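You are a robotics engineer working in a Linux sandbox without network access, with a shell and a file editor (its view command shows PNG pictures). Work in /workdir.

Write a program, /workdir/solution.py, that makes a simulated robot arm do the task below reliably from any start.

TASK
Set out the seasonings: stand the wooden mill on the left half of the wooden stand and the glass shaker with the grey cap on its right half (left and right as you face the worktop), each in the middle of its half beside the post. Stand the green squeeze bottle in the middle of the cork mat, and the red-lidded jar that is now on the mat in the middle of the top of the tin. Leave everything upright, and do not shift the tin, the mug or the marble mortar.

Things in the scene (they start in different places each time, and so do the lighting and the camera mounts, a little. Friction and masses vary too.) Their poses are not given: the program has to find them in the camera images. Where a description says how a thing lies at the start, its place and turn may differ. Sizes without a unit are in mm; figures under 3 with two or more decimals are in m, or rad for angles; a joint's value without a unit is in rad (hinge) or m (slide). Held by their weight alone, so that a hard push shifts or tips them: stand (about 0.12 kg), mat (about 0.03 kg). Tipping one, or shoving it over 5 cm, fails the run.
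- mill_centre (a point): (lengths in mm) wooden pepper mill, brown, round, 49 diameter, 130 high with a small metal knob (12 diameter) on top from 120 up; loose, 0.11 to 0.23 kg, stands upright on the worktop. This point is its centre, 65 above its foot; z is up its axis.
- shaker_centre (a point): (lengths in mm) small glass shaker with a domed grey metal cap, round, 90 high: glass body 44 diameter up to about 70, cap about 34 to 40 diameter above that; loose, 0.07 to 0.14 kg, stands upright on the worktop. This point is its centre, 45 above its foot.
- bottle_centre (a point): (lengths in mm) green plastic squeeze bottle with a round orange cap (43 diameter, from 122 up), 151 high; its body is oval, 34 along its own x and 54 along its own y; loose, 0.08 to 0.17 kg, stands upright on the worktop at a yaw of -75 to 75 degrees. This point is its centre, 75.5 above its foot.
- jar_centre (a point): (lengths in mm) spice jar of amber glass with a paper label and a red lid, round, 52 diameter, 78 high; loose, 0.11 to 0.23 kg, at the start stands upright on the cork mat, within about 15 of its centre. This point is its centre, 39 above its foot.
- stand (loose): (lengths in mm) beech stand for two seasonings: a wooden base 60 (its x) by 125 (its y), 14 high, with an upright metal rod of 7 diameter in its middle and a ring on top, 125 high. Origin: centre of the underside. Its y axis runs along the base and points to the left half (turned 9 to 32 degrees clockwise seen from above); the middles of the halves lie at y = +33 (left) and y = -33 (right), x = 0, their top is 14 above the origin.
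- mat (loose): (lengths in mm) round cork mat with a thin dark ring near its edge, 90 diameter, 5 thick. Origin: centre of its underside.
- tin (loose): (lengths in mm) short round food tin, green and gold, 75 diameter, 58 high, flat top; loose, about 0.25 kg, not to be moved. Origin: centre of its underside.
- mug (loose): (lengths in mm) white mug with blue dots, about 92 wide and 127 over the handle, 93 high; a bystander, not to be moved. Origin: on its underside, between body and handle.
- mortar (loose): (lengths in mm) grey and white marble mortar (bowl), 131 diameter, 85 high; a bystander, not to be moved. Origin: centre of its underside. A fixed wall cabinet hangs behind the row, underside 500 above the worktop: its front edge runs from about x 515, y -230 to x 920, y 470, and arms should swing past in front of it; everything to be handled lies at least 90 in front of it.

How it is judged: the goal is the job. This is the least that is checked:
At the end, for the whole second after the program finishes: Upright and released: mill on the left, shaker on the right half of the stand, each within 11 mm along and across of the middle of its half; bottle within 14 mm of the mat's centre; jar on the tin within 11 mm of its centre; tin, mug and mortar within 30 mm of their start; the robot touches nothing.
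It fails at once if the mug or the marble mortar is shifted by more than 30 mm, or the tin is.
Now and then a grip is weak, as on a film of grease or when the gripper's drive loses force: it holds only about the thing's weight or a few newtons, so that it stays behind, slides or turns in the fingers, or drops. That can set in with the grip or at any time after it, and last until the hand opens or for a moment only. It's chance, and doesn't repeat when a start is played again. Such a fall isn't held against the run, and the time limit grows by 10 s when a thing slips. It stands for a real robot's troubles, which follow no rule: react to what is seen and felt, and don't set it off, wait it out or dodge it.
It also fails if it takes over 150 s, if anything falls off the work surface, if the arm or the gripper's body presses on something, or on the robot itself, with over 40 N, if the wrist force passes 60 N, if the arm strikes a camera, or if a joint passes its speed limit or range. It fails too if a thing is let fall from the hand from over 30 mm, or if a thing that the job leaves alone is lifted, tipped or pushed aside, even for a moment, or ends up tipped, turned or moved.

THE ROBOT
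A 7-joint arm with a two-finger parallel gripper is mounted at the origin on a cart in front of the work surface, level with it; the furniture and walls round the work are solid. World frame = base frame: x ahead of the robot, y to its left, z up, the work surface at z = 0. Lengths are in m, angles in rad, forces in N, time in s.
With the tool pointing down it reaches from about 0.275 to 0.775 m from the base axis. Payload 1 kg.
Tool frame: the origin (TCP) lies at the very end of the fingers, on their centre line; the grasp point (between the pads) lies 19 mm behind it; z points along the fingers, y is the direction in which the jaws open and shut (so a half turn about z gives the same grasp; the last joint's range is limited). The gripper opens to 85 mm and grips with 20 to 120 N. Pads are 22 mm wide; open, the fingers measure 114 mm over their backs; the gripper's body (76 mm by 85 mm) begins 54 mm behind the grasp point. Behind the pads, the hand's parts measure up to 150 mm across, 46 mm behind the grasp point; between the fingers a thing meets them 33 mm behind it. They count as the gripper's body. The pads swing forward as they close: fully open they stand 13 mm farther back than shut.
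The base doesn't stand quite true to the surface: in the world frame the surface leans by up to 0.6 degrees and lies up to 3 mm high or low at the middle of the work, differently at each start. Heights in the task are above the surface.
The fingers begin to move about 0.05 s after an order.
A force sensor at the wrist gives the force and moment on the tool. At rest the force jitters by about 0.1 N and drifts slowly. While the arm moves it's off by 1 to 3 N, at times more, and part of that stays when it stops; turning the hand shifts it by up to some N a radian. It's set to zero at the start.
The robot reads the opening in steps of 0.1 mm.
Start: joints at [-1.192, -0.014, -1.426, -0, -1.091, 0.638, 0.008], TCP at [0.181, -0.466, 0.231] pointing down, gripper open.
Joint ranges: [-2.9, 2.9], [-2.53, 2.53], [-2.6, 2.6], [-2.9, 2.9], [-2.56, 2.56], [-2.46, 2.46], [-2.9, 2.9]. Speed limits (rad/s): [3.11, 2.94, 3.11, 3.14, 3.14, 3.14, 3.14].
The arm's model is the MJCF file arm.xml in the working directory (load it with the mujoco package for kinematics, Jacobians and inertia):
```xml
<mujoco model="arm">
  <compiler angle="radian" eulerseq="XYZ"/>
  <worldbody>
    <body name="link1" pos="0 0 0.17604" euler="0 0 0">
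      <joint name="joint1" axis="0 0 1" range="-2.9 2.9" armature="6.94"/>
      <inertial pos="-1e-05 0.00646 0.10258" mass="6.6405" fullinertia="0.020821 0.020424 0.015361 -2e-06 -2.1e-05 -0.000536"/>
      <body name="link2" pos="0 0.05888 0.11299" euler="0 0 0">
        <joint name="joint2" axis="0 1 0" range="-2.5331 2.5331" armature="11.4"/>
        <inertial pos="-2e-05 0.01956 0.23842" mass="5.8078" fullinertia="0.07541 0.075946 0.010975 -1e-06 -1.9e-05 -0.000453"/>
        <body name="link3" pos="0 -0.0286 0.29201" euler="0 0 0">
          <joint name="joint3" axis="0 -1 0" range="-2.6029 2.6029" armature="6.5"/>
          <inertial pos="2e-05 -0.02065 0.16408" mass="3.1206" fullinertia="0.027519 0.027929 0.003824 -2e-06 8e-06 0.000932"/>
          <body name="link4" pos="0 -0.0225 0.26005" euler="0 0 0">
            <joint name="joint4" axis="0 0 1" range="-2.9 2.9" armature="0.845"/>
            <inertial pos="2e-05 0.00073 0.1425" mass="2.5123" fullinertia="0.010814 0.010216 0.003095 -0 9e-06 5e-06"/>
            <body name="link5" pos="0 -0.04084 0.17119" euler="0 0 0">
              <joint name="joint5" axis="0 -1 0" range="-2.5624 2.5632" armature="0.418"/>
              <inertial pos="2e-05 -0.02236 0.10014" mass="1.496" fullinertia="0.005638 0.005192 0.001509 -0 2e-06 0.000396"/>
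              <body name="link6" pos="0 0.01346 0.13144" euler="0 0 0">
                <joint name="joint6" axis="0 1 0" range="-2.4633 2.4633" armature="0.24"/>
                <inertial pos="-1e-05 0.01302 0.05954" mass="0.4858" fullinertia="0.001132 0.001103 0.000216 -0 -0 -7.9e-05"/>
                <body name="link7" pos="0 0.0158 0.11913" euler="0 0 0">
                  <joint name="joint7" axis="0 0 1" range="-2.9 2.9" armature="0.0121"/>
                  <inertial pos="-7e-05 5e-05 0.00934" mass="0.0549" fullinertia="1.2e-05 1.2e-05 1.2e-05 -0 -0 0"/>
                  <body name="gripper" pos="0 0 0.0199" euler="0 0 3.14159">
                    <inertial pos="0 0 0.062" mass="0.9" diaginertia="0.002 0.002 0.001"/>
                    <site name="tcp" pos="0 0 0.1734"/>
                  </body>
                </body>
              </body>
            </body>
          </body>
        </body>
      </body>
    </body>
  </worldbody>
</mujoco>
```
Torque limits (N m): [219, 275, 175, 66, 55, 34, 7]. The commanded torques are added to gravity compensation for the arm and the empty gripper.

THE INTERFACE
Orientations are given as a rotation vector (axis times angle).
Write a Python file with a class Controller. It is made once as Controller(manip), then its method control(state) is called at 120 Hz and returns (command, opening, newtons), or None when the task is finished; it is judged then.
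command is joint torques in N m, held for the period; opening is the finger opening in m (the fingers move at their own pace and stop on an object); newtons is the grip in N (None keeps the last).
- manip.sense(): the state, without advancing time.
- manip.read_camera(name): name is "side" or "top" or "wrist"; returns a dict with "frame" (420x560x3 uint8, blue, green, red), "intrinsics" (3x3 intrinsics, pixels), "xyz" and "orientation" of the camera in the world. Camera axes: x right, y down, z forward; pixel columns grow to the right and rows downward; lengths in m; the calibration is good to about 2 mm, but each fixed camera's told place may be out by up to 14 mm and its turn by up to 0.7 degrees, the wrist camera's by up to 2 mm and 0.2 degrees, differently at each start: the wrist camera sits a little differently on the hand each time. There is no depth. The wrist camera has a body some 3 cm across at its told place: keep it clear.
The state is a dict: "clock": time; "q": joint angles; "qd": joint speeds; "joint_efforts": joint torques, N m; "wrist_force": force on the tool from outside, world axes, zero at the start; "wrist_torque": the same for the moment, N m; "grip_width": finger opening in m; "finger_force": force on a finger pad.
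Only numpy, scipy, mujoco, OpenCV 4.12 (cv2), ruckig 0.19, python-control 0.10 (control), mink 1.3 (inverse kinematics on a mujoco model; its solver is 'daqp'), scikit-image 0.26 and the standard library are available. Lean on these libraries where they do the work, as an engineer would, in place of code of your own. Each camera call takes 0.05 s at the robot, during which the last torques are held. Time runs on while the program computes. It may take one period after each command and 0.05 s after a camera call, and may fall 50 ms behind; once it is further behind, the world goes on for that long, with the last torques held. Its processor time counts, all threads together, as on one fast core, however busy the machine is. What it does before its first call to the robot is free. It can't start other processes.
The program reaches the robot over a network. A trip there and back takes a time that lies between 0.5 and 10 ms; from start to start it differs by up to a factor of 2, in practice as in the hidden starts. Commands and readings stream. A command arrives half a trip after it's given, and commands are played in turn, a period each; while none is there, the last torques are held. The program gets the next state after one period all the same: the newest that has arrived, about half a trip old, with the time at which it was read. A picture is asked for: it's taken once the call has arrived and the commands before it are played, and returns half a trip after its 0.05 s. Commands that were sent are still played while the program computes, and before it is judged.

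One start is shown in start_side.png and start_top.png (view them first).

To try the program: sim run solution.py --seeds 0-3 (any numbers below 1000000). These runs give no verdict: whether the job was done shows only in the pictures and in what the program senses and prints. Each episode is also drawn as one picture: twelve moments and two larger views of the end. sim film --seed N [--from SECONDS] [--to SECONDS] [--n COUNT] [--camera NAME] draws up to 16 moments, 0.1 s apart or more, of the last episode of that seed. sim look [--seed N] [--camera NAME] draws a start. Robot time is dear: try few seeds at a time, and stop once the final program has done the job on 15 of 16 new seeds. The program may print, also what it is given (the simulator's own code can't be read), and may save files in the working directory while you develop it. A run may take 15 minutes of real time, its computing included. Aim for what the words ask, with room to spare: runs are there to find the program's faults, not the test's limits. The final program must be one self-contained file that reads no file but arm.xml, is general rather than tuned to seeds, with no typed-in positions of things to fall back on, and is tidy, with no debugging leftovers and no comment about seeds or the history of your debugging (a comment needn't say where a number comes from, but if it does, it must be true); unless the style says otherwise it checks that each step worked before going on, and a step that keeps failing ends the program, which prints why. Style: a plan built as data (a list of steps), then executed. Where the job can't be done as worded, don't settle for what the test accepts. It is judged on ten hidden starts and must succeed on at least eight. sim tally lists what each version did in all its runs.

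View /workdir/start_side.png

View /workdir/start_top.png

```bash
cd /workdir; ls -la; cat arm.xml | head -5; sim --help; sim run --help; sim look --help; sim film --help; nproc; python -V
```

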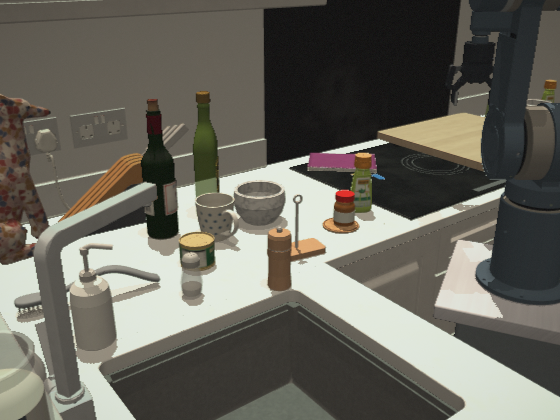

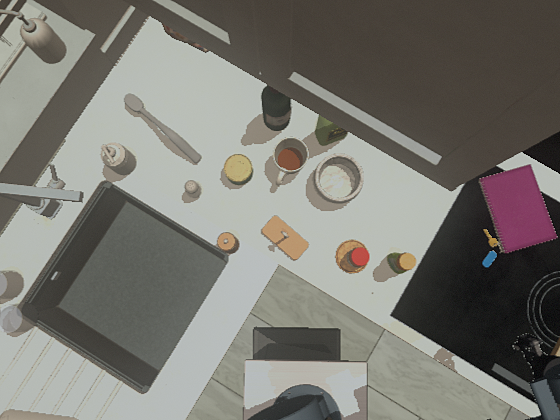

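```text
total 664
drwxr-xr-x  3 agent agent   4096 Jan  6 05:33 .
drwxr-xr-x 23 root  root    4096 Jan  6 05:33 ..
-rw-r--r--  1 agent agent   2422 Jan  1  1970 arm.xml
drwxr-xr-x  2 agent agent   4096 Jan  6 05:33 pics
-rw-r--r--  1 agent agent 313144 Jan  1  1970 start_side.png
-rw-r--r--  1 agent agent 347535 Jan  1  1970 start_top.png
<mujoco model="arm">
  <compiler angle="radian" eulerseq="XYZ"/>
  <worldbody>
    <body name="link1" pos="0 0 0.17604" euler="0 0 0">
      <joint name="joint1" axis="0 0 1" range="-2.9 2.9" armature="6.94"/>
usage: sim [-h] {run,look,film,tally} ...

positional arguments:
  {run,look,film,tally}

options:
  -h, --help            show this help message and exit
usage: sim run [-h] [--seeds SEEDS] [--film] program

positional arguments:
  program

options:
  -h, --help     show this help message and exit
  --seeds SEEDS
  --film
usage: sim look [-h] [--seed SEED] [--camera CAMERA]

options:
  -h, --help       show this help message and exit
  --seed SEED
  --camera CAMERA
usage: sim film [-h] [--seed SEED] [--from START] [--to STOP] [--n N]
                [--camera CAMERA]

options:
  -h, --help       show this help message and exit
  --seed SEED
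  --from START
  --to STOP
  --n N
  --camera CAMERA
4
Python 3.13.15
```

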